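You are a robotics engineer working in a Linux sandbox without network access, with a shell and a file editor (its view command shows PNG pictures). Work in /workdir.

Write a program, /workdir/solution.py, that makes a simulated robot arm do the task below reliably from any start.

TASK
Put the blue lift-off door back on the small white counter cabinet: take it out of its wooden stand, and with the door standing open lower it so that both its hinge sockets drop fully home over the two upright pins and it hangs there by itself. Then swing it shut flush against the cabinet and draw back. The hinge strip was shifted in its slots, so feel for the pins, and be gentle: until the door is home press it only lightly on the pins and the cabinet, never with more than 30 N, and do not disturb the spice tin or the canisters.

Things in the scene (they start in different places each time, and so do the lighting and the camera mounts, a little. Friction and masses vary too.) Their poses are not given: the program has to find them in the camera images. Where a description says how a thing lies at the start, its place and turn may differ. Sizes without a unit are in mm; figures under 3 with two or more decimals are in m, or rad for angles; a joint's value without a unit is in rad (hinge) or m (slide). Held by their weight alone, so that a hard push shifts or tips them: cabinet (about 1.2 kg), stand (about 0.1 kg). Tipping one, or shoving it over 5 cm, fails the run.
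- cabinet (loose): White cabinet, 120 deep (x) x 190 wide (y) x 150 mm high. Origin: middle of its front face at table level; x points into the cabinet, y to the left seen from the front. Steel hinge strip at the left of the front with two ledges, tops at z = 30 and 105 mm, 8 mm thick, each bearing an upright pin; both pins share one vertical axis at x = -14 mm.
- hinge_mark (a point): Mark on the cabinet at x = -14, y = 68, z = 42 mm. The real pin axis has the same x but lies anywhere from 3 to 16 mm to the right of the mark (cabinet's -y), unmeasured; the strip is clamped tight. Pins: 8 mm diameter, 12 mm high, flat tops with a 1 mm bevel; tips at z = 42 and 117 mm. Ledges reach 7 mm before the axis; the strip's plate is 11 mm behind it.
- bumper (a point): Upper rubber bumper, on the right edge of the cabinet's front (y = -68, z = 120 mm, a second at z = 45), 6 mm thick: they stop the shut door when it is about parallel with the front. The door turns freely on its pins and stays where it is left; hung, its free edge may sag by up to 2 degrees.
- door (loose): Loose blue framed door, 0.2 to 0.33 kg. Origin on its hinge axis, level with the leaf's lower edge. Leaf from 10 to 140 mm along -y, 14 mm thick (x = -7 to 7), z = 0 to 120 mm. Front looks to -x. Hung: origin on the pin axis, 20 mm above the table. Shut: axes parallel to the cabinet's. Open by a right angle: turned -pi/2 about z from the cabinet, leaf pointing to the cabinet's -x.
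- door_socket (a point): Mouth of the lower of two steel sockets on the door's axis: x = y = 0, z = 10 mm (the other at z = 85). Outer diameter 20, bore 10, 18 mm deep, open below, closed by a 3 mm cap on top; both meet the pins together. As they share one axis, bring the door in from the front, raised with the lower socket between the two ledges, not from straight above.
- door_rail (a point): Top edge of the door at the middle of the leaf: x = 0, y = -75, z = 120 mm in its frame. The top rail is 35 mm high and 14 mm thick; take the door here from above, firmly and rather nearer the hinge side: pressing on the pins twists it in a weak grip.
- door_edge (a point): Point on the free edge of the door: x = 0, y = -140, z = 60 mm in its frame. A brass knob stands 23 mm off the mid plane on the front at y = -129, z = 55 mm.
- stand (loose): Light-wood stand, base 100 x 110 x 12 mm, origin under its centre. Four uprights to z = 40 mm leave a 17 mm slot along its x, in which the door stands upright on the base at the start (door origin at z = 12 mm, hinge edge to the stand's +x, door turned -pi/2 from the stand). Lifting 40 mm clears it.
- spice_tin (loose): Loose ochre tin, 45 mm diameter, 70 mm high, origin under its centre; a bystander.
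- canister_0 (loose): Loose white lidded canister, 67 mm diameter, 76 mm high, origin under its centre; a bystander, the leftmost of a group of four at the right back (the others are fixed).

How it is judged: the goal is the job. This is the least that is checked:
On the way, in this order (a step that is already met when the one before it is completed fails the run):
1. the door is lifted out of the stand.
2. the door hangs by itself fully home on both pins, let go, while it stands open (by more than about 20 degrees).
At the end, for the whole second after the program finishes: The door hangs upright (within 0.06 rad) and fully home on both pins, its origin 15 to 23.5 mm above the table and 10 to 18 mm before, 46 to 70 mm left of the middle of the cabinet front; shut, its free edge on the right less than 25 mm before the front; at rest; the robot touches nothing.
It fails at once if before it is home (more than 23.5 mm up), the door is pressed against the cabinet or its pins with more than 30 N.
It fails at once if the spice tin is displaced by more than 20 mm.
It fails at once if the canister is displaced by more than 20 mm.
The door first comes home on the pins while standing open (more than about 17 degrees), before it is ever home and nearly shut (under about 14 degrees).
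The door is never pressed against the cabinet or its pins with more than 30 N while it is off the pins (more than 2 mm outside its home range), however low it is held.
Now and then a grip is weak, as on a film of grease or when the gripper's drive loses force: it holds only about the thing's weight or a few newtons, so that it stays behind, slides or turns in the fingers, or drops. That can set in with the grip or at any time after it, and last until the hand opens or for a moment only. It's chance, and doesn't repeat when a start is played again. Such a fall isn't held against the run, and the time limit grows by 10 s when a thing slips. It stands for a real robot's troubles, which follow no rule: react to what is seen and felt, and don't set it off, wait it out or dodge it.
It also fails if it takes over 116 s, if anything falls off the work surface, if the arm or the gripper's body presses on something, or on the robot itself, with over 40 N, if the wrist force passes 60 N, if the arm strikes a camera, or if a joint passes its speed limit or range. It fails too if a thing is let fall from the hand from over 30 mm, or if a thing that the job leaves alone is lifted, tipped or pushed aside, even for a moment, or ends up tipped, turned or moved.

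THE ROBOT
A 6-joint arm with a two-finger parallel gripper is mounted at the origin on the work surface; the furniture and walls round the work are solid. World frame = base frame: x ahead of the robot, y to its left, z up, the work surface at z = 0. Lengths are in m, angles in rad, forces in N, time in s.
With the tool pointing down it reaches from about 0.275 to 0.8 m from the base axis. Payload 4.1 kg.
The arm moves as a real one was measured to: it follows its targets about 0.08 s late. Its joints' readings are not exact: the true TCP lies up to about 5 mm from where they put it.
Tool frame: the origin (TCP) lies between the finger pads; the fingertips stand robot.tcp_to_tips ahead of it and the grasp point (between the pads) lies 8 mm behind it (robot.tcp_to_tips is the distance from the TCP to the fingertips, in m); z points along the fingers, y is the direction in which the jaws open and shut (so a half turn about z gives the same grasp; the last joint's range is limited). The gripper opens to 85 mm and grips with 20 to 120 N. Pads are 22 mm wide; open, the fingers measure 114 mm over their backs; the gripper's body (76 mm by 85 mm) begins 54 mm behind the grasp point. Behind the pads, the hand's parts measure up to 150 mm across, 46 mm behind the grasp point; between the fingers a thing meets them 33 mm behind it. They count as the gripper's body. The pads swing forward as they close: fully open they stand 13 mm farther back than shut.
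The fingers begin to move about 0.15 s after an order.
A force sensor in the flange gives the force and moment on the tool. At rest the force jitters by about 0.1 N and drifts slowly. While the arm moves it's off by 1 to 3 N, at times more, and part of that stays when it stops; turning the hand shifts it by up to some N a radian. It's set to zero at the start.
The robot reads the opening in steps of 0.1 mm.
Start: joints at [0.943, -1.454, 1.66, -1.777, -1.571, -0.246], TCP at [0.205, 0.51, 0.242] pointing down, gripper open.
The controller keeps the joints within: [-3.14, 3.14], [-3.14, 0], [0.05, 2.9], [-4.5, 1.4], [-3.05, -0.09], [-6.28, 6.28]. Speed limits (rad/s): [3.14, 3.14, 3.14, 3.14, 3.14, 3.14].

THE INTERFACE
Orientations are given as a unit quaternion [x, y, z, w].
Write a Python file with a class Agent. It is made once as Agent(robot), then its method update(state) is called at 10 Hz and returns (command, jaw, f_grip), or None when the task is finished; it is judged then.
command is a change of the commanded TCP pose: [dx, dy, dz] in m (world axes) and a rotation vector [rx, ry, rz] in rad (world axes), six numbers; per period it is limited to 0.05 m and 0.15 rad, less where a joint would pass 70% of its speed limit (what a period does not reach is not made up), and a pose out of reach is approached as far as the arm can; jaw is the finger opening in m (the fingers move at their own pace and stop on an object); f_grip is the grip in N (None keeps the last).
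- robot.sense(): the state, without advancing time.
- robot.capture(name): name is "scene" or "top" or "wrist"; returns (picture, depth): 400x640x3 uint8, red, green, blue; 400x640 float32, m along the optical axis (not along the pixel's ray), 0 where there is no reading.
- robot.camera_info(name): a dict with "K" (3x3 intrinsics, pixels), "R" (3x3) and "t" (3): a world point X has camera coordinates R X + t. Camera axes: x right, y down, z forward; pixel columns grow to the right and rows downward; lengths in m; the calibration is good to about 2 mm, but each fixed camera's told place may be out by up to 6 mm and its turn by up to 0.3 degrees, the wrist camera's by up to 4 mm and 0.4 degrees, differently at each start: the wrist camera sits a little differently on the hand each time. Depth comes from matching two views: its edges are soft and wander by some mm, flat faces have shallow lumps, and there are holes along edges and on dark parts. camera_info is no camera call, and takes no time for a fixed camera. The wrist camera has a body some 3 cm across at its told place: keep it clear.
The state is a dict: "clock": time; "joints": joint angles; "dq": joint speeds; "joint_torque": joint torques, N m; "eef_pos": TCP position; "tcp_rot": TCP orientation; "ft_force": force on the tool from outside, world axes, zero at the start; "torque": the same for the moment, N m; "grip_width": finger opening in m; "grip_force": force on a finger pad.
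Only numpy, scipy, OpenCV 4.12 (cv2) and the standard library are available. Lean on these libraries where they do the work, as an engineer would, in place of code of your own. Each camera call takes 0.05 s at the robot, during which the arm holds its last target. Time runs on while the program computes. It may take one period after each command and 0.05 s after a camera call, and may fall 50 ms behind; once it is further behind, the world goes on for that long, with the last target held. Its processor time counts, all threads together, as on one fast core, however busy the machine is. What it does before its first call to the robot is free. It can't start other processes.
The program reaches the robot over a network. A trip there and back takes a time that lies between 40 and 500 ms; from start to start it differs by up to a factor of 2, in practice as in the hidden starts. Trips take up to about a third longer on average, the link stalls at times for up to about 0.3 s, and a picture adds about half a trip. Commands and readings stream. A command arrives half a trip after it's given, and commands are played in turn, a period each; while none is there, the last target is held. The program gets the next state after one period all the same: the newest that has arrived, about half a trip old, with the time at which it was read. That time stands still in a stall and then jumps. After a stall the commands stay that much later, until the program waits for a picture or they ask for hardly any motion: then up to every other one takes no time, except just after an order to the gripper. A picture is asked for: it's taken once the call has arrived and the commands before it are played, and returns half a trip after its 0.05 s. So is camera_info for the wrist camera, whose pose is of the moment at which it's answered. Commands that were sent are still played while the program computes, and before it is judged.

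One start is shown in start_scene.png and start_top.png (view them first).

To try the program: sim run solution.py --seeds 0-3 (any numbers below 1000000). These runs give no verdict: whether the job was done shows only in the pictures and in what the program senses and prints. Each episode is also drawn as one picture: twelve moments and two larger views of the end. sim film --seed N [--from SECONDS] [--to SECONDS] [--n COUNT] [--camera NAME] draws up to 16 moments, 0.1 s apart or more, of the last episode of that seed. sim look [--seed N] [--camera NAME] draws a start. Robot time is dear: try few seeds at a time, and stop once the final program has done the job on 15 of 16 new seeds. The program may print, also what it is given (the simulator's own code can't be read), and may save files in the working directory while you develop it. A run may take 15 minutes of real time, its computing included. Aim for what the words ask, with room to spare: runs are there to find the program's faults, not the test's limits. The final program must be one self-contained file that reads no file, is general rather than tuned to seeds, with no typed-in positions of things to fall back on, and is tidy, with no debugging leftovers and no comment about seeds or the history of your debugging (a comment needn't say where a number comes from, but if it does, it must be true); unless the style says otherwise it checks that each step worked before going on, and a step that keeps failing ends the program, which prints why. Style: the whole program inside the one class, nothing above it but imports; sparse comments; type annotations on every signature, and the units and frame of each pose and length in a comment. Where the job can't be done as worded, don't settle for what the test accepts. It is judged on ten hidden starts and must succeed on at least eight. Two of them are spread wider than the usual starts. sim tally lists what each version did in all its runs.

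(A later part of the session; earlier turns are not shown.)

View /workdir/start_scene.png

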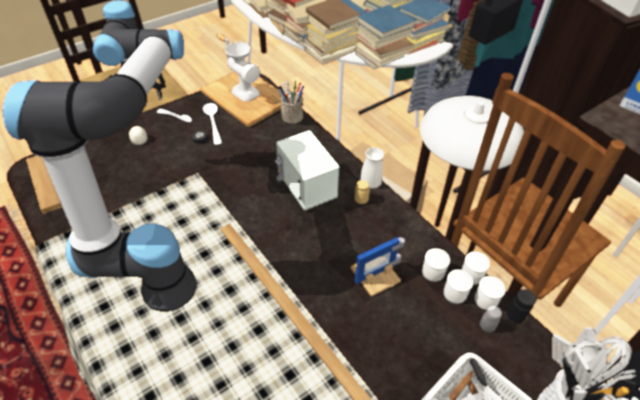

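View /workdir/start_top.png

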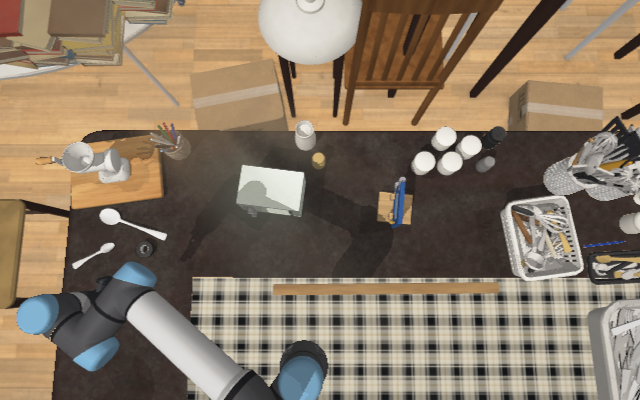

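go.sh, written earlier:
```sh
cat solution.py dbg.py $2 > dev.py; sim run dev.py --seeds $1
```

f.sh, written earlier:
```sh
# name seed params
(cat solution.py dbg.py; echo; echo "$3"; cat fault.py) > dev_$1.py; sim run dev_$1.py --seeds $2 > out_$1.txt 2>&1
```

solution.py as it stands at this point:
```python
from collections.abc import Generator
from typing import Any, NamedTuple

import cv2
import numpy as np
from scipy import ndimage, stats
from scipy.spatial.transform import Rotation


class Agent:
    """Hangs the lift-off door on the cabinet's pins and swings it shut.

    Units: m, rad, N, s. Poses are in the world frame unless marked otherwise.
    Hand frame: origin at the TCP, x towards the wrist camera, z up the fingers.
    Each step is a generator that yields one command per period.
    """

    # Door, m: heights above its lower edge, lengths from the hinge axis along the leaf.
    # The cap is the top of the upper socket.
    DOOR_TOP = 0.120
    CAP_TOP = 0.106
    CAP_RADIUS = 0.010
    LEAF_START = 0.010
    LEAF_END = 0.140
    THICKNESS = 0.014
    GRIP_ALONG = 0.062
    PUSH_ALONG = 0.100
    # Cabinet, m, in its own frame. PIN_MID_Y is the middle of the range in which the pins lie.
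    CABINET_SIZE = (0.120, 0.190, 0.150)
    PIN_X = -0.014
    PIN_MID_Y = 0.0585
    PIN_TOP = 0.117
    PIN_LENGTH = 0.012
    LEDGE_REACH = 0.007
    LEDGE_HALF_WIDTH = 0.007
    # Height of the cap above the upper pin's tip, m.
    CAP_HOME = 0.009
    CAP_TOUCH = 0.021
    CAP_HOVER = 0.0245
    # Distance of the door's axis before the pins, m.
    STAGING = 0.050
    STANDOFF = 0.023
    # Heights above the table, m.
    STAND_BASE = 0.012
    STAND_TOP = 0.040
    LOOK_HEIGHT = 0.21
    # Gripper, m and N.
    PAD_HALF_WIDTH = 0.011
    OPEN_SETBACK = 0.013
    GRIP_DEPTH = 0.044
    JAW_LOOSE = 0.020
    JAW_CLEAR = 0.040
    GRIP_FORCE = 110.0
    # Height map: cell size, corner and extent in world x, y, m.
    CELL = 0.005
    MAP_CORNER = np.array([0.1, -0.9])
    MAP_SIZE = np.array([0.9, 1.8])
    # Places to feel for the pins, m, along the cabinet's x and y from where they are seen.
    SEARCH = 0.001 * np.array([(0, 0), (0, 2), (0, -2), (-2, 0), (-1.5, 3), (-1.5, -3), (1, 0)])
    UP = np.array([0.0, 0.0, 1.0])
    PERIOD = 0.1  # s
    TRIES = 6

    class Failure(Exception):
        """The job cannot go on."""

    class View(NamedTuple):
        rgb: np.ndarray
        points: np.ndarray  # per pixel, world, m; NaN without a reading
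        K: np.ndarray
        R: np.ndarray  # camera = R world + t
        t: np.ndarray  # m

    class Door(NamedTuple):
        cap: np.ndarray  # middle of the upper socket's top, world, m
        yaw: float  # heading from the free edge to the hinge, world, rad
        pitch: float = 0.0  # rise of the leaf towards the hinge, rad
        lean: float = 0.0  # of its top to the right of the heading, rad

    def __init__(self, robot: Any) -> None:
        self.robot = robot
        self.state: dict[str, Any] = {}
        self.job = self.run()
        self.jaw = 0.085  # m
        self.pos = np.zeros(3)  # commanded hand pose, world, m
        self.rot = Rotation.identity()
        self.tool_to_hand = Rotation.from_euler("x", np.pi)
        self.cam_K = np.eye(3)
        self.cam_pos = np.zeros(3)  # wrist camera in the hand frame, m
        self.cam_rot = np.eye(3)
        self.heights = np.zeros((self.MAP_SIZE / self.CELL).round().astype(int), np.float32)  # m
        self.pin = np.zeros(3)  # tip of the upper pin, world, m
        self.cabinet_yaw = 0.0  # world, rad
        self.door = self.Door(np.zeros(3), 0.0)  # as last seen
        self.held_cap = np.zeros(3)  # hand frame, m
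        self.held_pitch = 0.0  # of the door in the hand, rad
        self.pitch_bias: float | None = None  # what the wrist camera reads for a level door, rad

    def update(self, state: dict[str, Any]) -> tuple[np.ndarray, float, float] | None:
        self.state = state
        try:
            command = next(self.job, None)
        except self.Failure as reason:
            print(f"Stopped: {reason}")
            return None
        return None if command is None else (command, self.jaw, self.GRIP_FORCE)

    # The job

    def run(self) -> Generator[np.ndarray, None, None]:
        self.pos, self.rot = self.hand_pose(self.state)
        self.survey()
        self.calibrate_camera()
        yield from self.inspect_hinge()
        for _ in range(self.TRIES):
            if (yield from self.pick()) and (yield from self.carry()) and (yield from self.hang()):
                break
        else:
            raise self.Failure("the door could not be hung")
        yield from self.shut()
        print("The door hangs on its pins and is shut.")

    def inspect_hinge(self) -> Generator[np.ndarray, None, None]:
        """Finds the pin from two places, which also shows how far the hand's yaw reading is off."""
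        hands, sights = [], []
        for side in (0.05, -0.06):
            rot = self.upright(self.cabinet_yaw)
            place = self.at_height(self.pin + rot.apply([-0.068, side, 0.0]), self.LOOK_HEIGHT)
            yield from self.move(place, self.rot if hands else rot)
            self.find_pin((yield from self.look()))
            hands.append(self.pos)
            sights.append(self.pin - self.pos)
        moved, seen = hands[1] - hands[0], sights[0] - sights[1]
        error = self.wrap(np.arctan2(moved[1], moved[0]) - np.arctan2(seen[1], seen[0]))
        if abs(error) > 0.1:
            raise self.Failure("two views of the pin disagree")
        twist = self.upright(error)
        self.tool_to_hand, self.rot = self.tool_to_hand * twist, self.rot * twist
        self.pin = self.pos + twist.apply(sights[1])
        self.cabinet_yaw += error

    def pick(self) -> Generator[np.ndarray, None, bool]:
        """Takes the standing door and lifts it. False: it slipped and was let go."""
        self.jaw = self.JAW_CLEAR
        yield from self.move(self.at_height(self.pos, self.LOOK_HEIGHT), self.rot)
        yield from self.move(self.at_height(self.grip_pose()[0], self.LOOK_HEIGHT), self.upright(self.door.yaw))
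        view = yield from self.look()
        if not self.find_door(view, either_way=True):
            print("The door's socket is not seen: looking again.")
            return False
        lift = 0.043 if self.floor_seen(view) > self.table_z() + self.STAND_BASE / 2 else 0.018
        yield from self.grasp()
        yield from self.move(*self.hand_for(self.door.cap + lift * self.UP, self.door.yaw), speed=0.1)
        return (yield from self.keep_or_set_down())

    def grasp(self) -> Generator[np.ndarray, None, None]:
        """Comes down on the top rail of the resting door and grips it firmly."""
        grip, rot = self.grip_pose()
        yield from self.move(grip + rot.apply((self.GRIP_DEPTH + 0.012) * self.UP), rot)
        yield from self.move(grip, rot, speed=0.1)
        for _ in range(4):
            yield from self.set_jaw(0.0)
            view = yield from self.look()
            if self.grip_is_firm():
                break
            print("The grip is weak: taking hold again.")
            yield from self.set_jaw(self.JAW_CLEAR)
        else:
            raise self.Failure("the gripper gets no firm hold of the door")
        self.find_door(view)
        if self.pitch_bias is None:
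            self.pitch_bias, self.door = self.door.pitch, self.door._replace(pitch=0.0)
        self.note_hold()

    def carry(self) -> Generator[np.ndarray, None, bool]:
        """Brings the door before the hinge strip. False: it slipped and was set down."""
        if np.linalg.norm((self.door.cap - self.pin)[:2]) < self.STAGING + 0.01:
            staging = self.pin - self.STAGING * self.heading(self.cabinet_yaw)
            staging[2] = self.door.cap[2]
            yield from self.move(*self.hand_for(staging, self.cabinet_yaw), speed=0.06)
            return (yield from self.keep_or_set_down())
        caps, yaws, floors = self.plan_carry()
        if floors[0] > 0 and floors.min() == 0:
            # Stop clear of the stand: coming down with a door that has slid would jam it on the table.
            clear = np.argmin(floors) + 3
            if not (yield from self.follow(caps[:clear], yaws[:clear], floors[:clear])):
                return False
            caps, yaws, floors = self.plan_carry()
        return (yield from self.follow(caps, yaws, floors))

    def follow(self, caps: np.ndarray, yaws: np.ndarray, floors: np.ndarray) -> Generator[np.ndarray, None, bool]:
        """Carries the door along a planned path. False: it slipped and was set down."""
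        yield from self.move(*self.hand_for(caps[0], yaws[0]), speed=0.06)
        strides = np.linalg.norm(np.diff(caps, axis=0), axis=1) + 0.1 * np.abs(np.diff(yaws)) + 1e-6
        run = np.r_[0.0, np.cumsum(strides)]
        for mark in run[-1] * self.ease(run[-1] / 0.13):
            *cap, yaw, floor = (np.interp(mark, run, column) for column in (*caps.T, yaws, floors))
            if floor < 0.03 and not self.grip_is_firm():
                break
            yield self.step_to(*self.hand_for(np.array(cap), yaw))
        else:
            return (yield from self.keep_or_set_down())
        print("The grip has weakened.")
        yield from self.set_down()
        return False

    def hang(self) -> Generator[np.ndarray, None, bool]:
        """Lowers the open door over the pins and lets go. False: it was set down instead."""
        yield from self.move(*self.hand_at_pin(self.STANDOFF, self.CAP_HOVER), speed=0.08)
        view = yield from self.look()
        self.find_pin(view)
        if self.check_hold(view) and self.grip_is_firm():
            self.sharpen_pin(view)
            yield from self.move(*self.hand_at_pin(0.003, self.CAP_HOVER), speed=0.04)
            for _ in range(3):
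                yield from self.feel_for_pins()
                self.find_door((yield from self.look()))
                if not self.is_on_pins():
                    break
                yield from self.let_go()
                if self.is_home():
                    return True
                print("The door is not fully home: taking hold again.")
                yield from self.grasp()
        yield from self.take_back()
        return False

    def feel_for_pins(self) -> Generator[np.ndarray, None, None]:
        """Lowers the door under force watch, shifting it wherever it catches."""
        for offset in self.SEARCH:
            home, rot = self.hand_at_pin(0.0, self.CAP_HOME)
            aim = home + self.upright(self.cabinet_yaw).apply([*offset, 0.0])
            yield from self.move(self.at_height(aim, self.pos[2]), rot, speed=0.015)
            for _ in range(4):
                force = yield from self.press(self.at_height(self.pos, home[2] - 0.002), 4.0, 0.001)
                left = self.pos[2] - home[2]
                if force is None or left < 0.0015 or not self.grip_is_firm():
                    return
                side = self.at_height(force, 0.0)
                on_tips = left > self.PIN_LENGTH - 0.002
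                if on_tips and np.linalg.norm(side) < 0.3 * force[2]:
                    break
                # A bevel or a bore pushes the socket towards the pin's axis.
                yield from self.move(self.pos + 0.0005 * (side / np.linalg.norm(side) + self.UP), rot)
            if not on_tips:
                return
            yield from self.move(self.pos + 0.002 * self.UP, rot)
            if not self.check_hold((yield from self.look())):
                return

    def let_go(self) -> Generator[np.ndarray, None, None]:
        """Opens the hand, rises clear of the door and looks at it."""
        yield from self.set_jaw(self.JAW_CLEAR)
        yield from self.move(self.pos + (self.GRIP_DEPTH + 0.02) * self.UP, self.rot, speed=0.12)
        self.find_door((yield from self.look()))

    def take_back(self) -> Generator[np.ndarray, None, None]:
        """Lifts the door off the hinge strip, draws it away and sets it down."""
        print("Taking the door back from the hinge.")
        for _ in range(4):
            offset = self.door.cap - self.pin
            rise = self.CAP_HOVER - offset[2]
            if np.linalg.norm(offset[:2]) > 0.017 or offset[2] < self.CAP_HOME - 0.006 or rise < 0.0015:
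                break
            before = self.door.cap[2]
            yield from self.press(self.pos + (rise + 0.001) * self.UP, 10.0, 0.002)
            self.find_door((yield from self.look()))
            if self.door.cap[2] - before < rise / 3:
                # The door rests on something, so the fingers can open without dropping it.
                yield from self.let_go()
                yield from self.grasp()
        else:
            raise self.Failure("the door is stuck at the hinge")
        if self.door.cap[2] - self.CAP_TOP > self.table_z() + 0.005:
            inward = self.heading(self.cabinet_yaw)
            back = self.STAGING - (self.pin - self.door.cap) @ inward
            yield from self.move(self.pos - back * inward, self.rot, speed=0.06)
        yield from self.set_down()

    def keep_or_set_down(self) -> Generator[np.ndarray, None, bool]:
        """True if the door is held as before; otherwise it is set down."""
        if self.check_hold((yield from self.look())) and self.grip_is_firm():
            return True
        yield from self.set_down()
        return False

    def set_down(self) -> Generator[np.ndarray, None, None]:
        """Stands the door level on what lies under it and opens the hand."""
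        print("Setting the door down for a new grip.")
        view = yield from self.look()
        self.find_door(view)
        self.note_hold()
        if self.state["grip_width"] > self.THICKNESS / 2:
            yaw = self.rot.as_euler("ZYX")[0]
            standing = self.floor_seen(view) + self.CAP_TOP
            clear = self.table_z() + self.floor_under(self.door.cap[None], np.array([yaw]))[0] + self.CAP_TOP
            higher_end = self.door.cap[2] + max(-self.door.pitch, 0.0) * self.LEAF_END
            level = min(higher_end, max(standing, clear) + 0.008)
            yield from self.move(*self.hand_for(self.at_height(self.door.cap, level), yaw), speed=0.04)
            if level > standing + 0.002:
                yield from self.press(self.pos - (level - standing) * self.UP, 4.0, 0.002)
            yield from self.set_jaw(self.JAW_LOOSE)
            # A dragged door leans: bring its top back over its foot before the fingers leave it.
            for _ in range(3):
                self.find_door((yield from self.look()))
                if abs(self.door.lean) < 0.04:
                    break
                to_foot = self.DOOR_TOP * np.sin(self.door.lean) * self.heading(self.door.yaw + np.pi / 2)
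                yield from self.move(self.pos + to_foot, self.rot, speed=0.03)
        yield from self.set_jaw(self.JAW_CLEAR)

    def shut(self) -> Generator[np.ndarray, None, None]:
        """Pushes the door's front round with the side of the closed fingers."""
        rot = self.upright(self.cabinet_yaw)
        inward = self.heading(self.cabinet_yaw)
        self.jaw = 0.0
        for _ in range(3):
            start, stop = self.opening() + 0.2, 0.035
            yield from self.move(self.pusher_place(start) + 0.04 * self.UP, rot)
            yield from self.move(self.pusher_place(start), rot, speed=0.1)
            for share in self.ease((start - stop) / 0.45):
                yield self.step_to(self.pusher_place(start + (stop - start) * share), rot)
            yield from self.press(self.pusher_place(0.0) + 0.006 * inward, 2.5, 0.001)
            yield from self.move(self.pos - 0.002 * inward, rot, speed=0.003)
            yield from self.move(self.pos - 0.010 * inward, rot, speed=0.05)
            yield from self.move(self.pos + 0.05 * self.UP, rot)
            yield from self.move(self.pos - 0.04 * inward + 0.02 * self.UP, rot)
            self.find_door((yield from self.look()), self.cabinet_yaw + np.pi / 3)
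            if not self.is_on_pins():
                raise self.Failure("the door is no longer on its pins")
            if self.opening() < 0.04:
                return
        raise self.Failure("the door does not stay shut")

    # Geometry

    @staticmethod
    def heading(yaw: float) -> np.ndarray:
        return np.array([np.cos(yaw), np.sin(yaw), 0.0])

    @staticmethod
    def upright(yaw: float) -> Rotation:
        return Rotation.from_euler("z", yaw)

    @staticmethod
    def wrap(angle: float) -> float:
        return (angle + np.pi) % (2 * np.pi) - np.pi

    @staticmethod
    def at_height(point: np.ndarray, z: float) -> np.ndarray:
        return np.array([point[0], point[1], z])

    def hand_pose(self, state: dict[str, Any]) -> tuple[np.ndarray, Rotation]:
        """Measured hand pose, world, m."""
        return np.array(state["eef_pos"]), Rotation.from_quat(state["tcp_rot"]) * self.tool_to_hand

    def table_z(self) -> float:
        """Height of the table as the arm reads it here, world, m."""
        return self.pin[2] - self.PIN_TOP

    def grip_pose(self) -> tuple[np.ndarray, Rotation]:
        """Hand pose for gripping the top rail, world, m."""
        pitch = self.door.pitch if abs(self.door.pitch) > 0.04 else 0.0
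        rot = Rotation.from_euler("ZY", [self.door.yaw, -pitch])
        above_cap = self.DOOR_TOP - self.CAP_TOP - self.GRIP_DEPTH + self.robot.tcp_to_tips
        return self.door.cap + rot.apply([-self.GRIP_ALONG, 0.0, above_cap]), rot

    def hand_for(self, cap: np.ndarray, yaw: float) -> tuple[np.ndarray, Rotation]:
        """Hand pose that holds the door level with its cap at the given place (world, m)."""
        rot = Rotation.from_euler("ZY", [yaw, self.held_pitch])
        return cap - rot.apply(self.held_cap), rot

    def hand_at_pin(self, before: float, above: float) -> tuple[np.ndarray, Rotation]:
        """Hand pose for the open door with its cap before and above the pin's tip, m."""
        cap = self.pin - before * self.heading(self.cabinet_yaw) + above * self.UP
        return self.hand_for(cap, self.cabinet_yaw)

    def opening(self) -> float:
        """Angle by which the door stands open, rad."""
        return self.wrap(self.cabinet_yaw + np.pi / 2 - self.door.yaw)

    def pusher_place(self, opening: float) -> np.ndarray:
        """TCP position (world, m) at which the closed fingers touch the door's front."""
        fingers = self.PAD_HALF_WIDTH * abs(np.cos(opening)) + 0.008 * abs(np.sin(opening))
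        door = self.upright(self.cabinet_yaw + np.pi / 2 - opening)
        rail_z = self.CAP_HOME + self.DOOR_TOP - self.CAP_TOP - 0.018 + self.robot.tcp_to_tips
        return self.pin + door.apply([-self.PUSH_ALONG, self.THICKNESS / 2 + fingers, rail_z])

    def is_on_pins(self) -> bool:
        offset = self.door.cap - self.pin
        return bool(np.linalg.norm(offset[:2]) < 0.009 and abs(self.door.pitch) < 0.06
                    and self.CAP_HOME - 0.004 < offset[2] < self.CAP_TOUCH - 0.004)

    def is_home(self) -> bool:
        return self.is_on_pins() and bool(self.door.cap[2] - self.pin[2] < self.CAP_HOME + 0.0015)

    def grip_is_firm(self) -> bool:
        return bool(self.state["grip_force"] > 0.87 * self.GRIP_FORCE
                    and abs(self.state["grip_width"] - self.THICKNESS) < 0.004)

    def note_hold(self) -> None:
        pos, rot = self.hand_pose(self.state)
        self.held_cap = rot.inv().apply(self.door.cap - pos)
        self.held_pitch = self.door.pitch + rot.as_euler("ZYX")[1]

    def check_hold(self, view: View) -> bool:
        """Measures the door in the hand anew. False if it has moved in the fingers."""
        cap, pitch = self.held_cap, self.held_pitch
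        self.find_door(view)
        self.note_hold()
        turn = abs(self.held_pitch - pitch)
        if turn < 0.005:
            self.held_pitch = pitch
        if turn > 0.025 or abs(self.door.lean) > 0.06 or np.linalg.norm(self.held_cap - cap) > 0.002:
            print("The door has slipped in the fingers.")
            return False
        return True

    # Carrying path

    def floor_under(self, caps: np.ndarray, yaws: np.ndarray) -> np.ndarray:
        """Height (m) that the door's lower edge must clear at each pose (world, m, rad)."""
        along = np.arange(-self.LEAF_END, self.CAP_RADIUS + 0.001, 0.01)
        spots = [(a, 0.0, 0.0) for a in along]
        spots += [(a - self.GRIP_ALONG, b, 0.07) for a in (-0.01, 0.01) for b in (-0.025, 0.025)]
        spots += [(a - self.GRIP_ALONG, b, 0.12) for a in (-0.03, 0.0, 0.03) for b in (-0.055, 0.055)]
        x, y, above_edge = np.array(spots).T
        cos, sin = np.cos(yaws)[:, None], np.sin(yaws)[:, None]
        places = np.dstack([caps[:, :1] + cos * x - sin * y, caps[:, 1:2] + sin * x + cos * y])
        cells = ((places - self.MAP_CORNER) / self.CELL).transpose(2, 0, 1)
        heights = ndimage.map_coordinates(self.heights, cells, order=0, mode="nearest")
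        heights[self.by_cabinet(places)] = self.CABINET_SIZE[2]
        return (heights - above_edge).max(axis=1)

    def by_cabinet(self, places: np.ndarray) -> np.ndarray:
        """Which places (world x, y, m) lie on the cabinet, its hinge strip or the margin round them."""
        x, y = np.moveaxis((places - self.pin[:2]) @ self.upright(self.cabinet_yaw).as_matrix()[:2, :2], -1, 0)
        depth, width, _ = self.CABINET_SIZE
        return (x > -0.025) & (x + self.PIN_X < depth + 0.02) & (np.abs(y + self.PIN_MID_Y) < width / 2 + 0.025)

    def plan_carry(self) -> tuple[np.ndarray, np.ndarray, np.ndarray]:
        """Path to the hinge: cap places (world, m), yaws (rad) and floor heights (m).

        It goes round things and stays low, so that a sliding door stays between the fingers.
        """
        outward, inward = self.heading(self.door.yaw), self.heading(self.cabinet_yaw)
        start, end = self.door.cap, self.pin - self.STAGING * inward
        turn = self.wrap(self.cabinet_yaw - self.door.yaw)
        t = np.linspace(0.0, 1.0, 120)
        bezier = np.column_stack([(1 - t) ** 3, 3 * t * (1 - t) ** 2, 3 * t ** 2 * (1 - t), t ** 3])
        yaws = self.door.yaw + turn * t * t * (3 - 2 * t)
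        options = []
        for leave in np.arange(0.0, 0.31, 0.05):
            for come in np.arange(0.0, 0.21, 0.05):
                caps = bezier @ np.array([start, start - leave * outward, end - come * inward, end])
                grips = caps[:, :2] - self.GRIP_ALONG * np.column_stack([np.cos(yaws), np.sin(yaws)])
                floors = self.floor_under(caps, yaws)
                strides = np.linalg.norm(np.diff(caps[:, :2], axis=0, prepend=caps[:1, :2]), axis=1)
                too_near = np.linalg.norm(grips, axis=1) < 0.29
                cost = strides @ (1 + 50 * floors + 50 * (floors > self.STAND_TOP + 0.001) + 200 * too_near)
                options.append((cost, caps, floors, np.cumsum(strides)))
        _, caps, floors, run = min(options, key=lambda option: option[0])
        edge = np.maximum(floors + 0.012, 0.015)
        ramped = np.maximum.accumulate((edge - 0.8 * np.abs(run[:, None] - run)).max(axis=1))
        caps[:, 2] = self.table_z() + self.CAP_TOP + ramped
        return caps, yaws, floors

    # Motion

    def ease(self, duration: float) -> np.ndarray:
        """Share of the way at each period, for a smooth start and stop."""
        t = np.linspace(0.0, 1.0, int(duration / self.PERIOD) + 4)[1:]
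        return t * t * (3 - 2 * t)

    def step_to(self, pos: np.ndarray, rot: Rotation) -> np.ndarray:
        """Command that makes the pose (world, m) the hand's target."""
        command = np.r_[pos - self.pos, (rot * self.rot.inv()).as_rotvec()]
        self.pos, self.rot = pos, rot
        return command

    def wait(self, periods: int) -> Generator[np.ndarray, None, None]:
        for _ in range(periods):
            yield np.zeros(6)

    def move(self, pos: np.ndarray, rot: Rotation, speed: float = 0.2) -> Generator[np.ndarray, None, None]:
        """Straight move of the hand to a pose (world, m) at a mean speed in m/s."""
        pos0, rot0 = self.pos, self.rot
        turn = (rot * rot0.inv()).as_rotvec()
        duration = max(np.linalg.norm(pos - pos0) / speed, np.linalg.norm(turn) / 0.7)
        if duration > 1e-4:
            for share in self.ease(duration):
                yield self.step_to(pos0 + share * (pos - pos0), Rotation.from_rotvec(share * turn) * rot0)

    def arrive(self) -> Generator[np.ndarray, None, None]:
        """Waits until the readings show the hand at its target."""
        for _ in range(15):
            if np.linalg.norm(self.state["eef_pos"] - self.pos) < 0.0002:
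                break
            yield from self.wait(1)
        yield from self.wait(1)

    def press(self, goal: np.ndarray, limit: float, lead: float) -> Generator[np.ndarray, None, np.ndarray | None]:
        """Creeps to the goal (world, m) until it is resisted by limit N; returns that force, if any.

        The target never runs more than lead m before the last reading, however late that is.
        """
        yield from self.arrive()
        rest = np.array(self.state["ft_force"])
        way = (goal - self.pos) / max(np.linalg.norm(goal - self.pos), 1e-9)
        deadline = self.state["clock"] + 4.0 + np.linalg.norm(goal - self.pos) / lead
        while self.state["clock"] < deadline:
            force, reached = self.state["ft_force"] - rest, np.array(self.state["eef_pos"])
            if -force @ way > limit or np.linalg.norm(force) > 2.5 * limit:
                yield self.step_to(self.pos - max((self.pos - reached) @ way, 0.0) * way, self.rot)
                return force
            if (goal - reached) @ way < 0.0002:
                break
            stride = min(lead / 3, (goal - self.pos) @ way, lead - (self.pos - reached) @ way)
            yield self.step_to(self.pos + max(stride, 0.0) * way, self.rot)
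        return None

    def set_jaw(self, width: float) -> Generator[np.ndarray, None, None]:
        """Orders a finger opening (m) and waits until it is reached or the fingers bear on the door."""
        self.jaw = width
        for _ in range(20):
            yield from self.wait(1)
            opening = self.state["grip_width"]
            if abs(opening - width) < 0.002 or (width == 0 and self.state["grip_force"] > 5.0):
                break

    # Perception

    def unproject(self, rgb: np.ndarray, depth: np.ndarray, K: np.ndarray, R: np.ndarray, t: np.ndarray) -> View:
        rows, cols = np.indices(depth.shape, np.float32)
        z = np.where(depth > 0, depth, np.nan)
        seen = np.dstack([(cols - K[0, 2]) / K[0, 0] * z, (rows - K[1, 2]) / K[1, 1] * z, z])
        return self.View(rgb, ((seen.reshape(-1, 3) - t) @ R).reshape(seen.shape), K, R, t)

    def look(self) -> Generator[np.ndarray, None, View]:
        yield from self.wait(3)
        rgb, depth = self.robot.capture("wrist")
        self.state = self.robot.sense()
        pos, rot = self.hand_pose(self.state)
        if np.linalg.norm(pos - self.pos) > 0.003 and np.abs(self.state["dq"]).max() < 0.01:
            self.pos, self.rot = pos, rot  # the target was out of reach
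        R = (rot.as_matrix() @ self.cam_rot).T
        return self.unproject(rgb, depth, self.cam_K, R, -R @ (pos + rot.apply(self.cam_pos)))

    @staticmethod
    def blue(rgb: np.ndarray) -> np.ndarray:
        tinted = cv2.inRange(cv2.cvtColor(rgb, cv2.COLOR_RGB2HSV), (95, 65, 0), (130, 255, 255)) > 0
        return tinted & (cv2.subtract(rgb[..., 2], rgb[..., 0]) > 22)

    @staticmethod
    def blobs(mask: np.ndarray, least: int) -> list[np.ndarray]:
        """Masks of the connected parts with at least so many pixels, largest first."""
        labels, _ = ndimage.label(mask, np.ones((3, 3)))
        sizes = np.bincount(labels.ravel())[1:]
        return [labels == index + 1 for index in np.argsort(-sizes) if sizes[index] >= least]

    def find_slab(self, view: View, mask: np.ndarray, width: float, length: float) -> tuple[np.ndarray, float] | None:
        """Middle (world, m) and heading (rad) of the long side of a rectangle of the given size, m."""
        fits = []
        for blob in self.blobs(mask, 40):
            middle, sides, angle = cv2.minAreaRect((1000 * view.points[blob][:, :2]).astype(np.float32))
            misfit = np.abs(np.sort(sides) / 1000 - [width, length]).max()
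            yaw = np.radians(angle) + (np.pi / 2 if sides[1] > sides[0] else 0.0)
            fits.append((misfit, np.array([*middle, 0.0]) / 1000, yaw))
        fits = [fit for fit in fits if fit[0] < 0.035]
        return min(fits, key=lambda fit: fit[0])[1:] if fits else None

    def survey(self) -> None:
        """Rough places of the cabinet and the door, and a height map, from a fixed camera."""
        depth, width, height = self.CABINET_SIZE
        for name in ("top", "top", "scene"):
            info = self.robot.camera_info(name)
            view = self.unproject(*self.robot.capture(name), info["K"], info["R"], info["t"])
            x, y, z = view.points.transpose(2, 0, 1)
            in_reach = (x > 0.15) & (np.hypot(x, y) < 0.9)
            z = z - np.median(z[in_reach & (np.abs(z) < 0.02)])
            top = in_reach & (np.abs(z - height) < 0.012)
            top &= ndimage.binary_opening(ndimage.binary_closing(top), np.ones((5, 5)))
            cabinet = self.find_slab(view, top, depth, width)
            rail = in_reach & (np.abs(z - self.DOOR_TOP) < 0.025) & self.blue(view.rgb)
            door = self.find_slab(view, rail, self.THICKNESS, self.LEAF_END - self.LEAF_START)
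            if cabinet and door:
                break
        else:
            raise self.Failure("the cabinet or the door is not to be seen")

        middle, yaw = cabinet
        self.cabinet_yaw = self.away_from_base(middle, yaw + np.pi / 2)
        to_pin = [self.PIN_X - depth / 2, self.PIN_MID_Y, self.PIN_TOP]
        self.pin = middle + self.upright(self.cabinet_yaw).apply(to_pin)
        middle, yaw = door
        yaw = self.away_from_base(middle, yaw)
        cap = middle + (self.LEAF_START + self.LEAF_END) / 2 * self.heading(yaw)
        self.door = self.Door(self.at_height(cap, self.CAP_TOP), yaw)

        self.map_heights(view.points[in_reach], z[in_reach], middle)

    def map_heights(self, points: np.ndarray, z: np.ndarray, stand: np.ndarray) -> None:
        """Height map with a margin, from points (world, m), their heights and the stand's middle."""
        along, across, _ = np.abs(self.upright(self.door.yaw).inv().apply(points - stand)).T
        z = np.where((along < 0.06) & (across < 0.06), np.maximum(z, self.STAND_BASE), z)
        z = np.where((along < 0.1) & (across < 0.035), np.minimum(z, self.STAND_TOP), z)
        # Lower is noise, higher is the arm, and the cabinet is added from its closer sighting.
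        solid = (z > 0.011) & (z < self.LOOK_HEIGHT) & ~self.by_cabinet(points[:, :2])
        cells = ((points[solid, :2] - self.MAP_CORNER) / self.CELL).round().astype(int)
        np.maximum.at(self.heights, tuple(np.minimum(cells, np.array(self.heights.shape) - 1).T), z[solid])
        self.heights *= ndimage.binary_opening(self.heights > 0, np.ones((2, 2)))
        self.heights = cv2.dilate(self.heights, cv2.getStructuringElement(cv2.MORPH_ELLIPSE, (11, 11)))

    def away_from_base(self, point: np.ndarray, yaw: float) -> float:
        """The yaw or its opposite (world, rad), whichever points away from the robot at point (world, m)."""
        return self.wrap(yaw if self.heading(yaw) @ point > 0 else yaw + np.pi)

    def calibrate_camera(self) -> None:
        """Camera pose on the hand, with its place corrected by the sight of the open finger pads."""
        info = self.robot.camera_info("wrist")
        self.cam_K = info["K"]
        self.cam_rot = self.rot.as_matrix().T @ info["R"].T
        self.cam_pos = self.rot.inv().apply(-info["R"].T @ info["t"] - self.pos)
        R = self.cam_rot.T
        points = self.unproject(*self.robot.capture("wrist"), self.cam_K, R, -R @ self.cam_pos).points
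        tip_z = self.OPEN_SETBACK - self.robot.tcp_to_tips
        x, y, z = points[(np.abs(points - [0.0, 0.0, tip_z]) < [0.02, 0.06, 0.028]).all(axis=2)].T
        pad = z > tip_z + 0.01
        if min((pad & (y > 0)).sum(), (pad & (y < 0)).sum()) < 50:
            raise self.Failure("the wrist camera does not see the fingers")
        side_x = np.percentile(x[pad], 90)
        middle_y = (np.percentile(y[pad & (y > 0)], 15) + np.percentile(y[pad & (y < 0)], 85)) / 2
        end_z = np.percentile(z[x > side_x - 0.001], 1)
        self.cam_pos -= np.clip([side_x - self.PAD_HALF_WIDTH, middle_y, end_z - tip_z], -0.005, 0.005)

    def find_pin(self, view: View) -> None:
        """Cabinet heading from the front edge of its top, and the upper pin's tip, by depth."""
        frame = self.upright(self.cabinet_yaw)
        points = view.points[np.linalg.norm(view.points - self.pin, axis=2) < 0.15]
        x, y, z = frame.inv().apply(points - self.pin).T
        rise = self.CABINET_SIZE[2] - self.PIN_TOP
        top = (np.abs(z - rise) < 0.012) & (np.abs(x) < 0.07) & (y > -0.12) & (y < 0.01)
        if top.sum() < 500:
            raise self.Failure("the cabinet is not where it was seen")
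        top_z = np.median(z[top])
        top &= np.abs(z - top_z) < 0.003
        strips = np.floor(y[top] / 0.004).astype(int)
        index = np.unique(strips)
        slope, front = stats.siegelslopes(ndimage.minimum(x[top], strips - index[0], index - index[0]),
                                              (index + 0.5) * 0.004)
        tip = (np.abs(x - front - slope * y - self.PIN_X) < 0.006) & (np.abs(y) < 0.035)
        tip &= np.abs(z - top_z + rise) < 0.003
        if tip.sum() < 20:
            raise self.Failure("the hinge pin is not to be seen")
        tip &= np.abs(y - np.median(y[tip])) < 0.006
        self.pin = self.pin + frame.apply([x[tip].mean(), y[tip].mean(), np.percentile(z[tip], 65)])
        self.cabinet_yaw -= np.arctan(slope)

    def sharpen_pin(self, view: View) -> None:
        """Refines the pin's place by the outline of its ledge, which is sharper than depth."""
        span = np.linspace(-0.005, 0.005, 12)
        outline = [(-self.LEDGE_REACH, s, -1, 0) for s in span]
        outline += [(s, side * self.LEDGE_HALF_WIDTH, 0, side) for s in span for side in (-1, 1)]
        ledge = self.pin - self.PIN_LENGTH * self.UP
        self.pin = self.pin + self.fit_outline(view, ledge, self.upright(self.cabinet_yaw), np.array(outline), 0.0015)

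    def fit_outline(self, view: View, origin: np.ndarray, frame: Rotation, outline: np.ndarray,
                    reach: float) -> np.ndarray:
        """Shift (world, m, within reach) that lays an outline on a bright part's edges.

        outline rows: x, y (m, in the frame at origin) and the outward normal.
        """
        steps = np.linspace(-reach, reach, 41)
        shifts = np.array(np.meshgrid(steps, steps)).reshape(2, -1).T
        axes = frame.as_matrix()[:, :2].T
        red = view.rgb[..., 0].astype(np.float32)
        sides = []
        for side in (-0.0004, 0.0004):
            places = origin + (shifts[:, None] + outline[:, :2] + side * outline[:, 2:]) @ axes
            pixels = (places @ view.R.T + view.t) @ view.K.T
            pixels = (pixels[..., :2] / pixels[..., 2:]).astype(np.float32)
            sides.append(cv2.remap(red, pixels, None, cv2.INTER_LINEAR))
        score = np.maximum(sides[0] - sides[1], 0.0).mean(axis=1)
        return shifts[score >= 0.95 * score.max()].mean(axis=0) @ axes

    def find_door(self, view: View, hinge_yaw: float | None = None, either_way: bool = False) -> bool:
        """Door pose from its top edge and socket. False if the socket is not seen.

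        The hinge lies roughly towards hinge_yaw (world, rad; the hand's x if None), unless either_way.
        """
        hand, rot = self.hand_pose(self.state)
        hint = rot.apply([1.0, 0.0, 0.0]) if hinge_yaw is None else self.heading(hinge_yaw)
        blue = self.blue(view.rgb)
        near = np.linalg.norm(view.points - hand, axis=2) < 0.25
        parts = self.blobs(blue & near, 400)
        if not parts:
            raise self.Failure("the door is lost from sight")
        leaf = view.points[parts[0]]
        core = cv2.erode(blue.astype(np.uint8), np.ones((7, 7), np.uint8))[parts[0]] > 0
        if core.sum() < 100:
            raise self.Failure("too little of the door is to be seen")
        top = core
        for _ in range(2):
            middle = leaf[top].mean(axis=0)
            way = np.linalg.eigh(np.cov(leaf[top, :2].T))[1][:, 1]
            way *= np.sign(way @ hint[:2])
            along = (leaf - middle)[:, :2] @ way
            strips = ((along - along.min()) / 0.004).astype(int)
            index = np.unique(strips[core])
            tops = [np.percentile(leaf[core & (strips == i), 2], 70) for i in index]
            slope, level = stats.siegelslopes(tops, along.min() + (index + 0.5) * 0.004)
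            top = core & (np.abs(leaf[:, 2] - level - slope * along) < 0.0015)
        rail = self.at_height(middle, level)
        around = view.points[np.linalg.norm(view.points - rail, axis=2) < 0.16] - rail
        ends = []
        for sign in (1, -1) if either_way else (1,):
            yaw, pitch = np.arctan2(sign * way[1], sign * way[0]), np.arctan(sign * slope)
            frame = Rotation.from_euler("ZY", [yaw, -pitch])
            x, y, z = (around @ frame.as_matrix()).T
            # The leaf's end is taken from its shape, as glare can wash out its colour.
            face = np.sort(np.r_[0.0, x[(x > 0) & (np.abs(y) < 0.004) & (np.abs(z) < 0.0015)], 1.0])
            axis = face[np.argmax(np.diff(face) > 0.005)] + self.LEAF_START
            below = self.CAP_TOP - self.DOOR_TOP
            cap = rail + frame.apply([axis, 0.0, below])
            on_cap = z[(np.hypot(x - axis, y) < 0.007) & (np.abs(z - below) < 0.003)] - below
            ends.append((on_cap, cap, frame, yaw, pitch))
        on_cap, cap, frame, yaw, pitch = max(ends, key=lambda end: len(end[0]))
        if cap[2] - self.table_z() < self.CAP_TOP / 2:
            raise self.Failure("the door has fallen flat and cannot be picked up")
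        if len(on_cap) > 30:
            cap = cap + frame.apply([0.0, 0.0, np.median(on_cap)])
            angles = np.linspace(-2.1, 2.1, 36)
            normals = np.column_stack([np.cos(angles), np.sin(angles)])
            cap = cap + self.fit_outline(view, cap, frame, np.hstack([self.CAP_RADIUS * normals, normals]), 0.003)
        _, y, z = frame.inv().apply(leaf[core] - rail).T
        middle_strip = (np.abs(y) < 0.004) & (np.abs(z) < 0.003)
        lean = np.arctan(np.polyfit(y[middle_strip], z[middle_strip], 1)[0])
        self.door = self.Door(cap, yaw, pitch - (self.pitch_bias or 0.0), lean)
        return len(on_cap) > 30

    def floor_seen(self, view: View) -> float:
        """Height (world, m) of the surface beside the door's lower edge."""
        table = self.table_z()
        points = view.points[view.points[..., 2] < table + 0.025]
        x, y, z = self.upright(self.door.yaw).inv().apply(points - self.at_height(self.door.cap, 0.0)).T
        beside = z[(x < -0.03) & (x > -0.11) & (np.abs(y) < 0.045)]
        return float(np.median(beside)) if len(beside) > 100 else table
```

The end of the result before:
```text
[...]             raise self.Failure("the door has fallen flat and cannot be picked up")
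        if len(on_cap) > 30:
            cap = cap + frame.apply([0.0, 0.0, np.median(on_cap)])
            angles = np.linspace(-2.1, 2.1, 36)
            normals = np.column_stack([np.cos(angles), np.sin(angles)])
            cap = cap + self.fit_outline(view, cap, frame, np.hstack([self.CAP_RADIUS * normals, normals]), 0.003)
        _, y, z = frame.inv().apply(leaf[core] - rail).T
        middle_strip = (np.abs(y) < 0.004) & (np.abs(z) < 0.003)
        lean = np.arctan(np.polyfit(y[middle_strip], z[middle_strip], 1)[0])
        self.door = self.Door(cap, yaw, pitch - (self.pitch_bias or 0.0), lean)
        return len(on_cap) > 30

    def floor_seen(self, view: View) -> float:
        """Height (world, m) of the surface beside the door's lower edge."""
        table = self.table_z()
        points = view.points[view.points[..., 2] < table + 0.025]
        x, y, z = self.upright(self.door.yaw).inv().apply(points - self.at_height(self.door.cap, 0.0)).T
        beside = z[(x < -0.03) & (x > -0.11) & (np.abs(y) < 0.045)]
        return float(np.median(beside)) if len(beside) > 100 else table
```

```bash
cd /workdir; python3 - <<'E'
s=open('solution.py').read()
s=s.replace("\n                                              (index + 0.5) * 0.004)\n        tip","\n                                          (index + 0.5) * 0.004)\n        tip")
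s=s.replace("self.CAP_TOP), yaw)\n\n        self.map_heights","self.CAP_TOP), yaw)\n        self.map_heights")
open('solution.py','w').write(s)
E
sim run solution.py --seeds 100-103; sim run solution.py --seeds 104-107
```

```text
seed 100: ran (45.27 s, 0.16 s of it while the program computed)
  peaks (forces smoothed over 0.04 s; joint_speed as a share of its limit): {'wrist_N': 11.97, 'joint_speed': 0.18}
  printed:
    The door hangs on its pins and is shut.
seed 101: ran (47.03 s, 0.17 s of it while the program computed)
  peaks (forces smoothed over 0.04 s; joint_speed as a share of its limit): {'wrist_N': 14.45, 'joint_speed': 0.24}
  printed:
    The door hangs on its pins and is shut.
seed 102: ran (44.0 s, 0.44 s of it while the program computed)
  peaks (forces smoothed over 0.04 s; joint_speed as a share of its limit): {'wrist_N': 10.46, 'joint_speed': 0.17}
  printed:
    The door hangs on its pins and is shut.
seed 103: ran (46.3 s)
  peaks (forces smoothed over 0.04 s; joint_speed as a share of its limit): {'wrist_N': 13.68, 'joint_speed': 0.26}
  printed:
    The door hangs on its pins and is shut.
seed 100 drawn, picture: /workdir/pics/film_26_100.png
seed 101 drawn, picture: /workdir/pics/film_26_101.png
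seed 102 drawn, picture: /workdir/pics/film_26_102.png
seed 103 drawn, picture: /workdir/pics/film_26_103.png
4 run
seed 104: ran (42.96 s)
  peaks (forces smoothed over 0.04 s; joint_speed as a share of its limit): {'wrist_N': 9.65, 'joint_speed': 0.18}
  printed:
    The door hangs on its pins and is shut.
seed 105: ran (43.49 s, 0.05 s of it while the program computed)
  peaks (forces smoothed over 0.04 s; joint_speed as a share of its limit): {'wrist_N': 14.02, 'joint_speed': 0.16}
  printed:
    The door hangs on its pins and is shut.
seed 106: ran (41.27 s, 0.37 s of it while the program computed)
  peaks (forces smoothed over 0.04 s; joint_speed as a share of its limit): {'wrist_N': 9.71, 'joint_speed': 0.33}
  printed:
    The door hangs on its pins and is shut.
seed 107: ran (44.98 s)
  peaks (forces smoothed over 0.04 s; joint_speed as a share of its limit): {'wrist_N': 11.39, 'joint_speed': 0.25}
  printed:
    The door hangs on its pins and is shut.
seed 104 drawn, picture: /workdir/pics/film_30_104.png
seed 105 drawn, picture: /workdir/pics/film_30_105.png
seed 106 drawn, picture: /workdir/pics/film_30_106.png
seed 107 drawn, picture: /workdir/pics/film_30_107.png
4 run
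```

```bash
cd /workdir; sim run solution.py --seeds 108-111; sim run solution.py --seeds 112-115; python3 - <<'E'
import cv2,glob,numpy as np
W=[];T=[]
for s in range(100,116):
    m=cv2.imread(glob.glob(f'pics/film_*_{s}.png')[0]); w=m[675:900,100:500].copy(); t=m[760:960,700:1100].copy()
    cv2.putText(w,str(s),(5,215),0,.7,(0,255,255),2); W.append(np.vstack([w,t]))
cv2.imwrite('m.png',np.vstack([np.hstack(W[i:i+4]) for i in range(0,16,4)]))
E
```

View /workdir/m.png

```text
seed 108: ran (51.94 s, 0.05 s of it while the program computed)
  peaks (forces smoothed over 0.04 s; joint_speed as a share of its limit): {'wrist_N': 13.2, 'joint_speed': 0.24}
  printed:
    The grip is weak: taking hold again.
    The door hangs on its pins and is shut.
seed 109: ran (51.17 s)
  peaks (forces smoothed over 0.04 s; joint_speed as a share of its limit): {'wrist_N': 10.14, 'joint_speed': 0.26}
  printed:
    The door hangs on its pins and is shut.
seed 110: ran (50.12 s, 0.39 s of it while the program computed)
  peaks (forces smoothed over 0.04 s; joint_speed as a share of its limit): {'wrist_N': 13.12, 'joint_speed': 0.26}
  printed:
    The door hangs on its pins and is shut.
seed 111: ran (46.2 s, 0.05 s of it while the program computed)
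  peaks (forces smoothed over 0.04 s; joint_speed as a share of its limit): {'wrist_N': 9.48, 'joint_speed': 0.21}
  printed:
    The door hangs on its pins and is shut.
seed 108 drawn, picture: /workdir/pics/film_34_108.png
seed 109 drawn, picture: /workdir/pics/film_34_109.png
seed 110 drawn, picture: /workdir/pics/film_34_110.png
seed 111 drawn, picture: /workdir/pics/film_34_111.png
4 run
seed 112: ran (46.7 s)
  peaks (forces smoothed over 0.04 s; joint_speed as a share of its limit): {'wrist_N': 13.01, 'joint_speed': 0.19}
  printed:
    The door hangs on its pins and is shut.
seed 113: ran (40.05 s)
  peaks (forces smoothed over 0.04 s; joint_speed as a share of its limit): {'wrist_N': 13.05, 'joint_speed': 0.18}
  printed:
    The door hangs on its pins and is shut.
seed 114: ran (48.73 s, 0.05 s of it while the program computed)
  peaks (forces smoothed over 0.04 s; joint_speed as a share of its limit): {'wrist_N': 7.62, 'joint_speed': 0.31}
  printed:
    The grip is weak: taking hold again.
    The door hangs on its pins and is shut.
seed 115: ran (45.89 s, 0.05 s of it while the program computed)
  peaks (forces smoothed over 0.04 s; joint_speed as a share of its limit): {'wrist_N': 14.88, 'joint_speed': 0.29}
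  printed:
    The door hangs on its pins and is shut.
seed 112 drawn, picture: /workdir/pics/film_38_112.png
seed 113 drawn, picture: /workdir/pics/film_38_113.png
seed 114 drawn, picture: /workdir/pics/film_38_114.png
seed 115 drawn, picture: /workdir/pics/film_38_115.png
4 run
```

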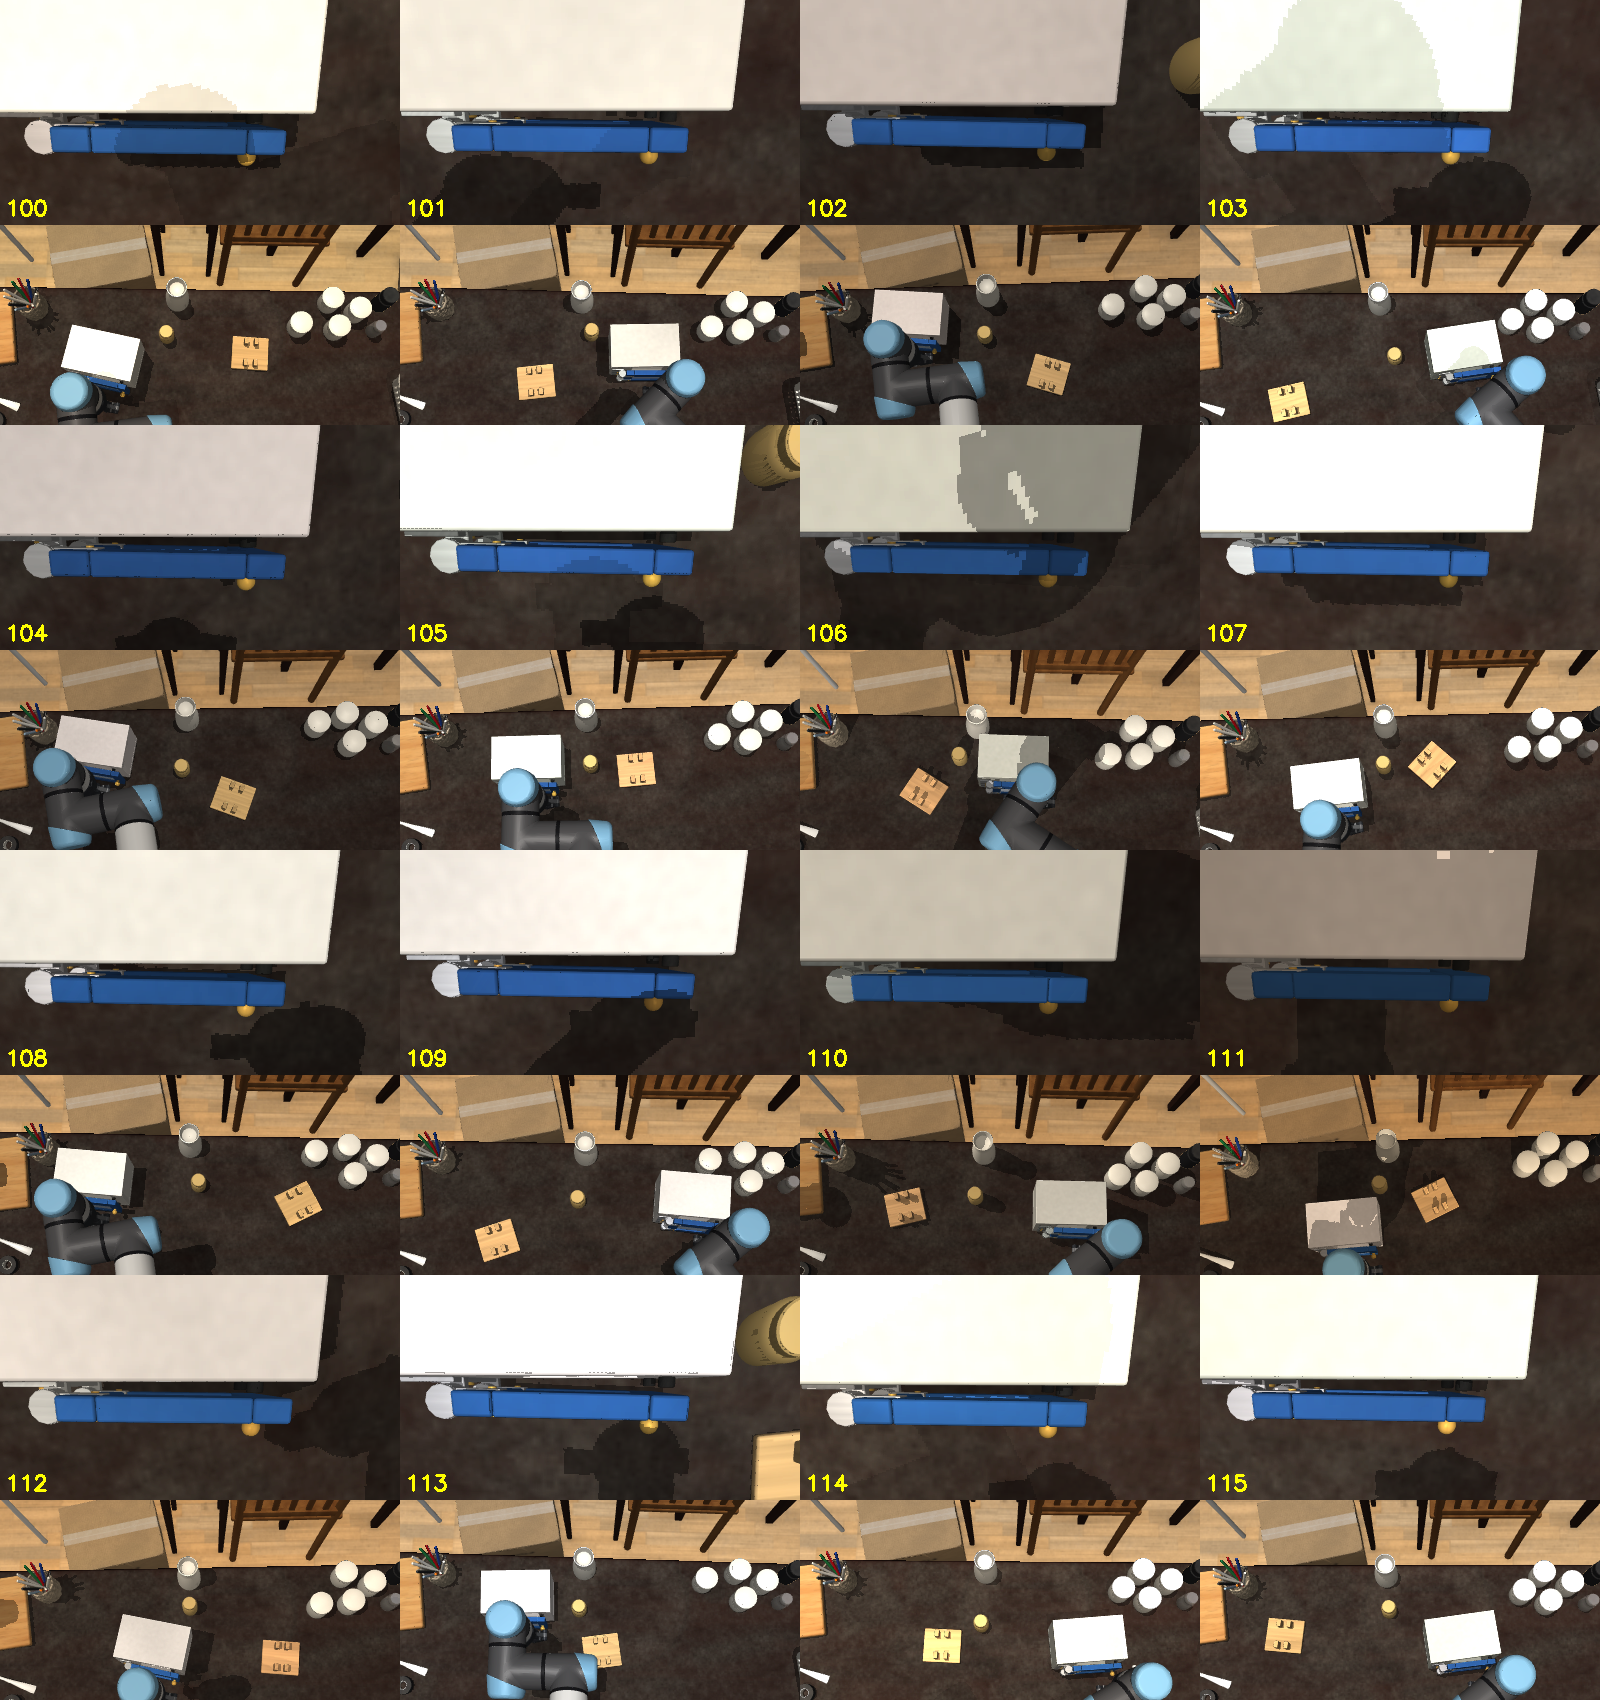

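```bash
cd /workdir; rm -rf d __pycache__ dev*.py out_*.txt p0.py p1.py v.py v1.py v2.py t1.py sh.py gap.py dbg.py fault.py f.sh go.sh m.png m2.png; ls; sim tally
```

```text
pics
solution.py
start_scene.png
start_top.png
versions 1-6: 11 runs
version 7, dev_b.py: 1 runs, on seeds 7; peak wrist force 26 N, highest fall 13 mm, largest shift of a thing to be left alone 0 mm
version 8, dev_d.py: 1 runs, on seeds 9; peak wrist force 12 N, highest fall 0 mm, largest shift of a thing to be left alone 0 mm
version 9, dev_c.py: 1 runs, on seeds 8; peak wrist force 13 N, highest fall 0 mm, largest shift of a thing to be left alone 0 mm
version 10, dev_b.py: 1 runs, on seeds 7; peak wrist force 11 N, highest fall 12 mm, largest shift of a thing to be left alone 0 mm
version 11, dev_d.py: 1 runs, on seeds 11; peak wrist force 10 N, highest fall 1 mm, largest shift of a thing to be left alone 0 mm
version 12, dev_a.py: 1 runs, on seeds 6; peak wrist force 11 N, highest fall 0 mm, largest shift of a thing to be left alone 0 mm
version 13, dev_c.py: 1 runs, on seeds 10; peak wrist force 16 N, highest fall 0 mm, largest shift of a thing to be left alone 0 mm
version 14, dev_a.py: 1 runs, on seeds 6; peak wrist force 4 N, highest fall 14 mm, largest shift of a thing to be left alone 0 mm
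version 15, dev_d.py: 1 runs, on seeds 13; peak wrist force 10 N, highest fall 1 mm, largest shift of a thing to be left alone 0 mm
version 16, dev_c.py: 1 runs, on seeds 12; peak wrist force 7 N, highest fall 0 mm, largest shift of a thing to be left alone 72 mm
version 17, dev_b.py: 1 runs, on seeds 7; peak wrist force 14 N, highest fall 5 mm, largest shift of a thing to be left alone 0 mm
version 18, solution.py as it stands: 16 runs, on seeds 100-115; peak wrist force 15 N, highest fall 0 mm, largest shift of a thing to be left alone 0 mm
```

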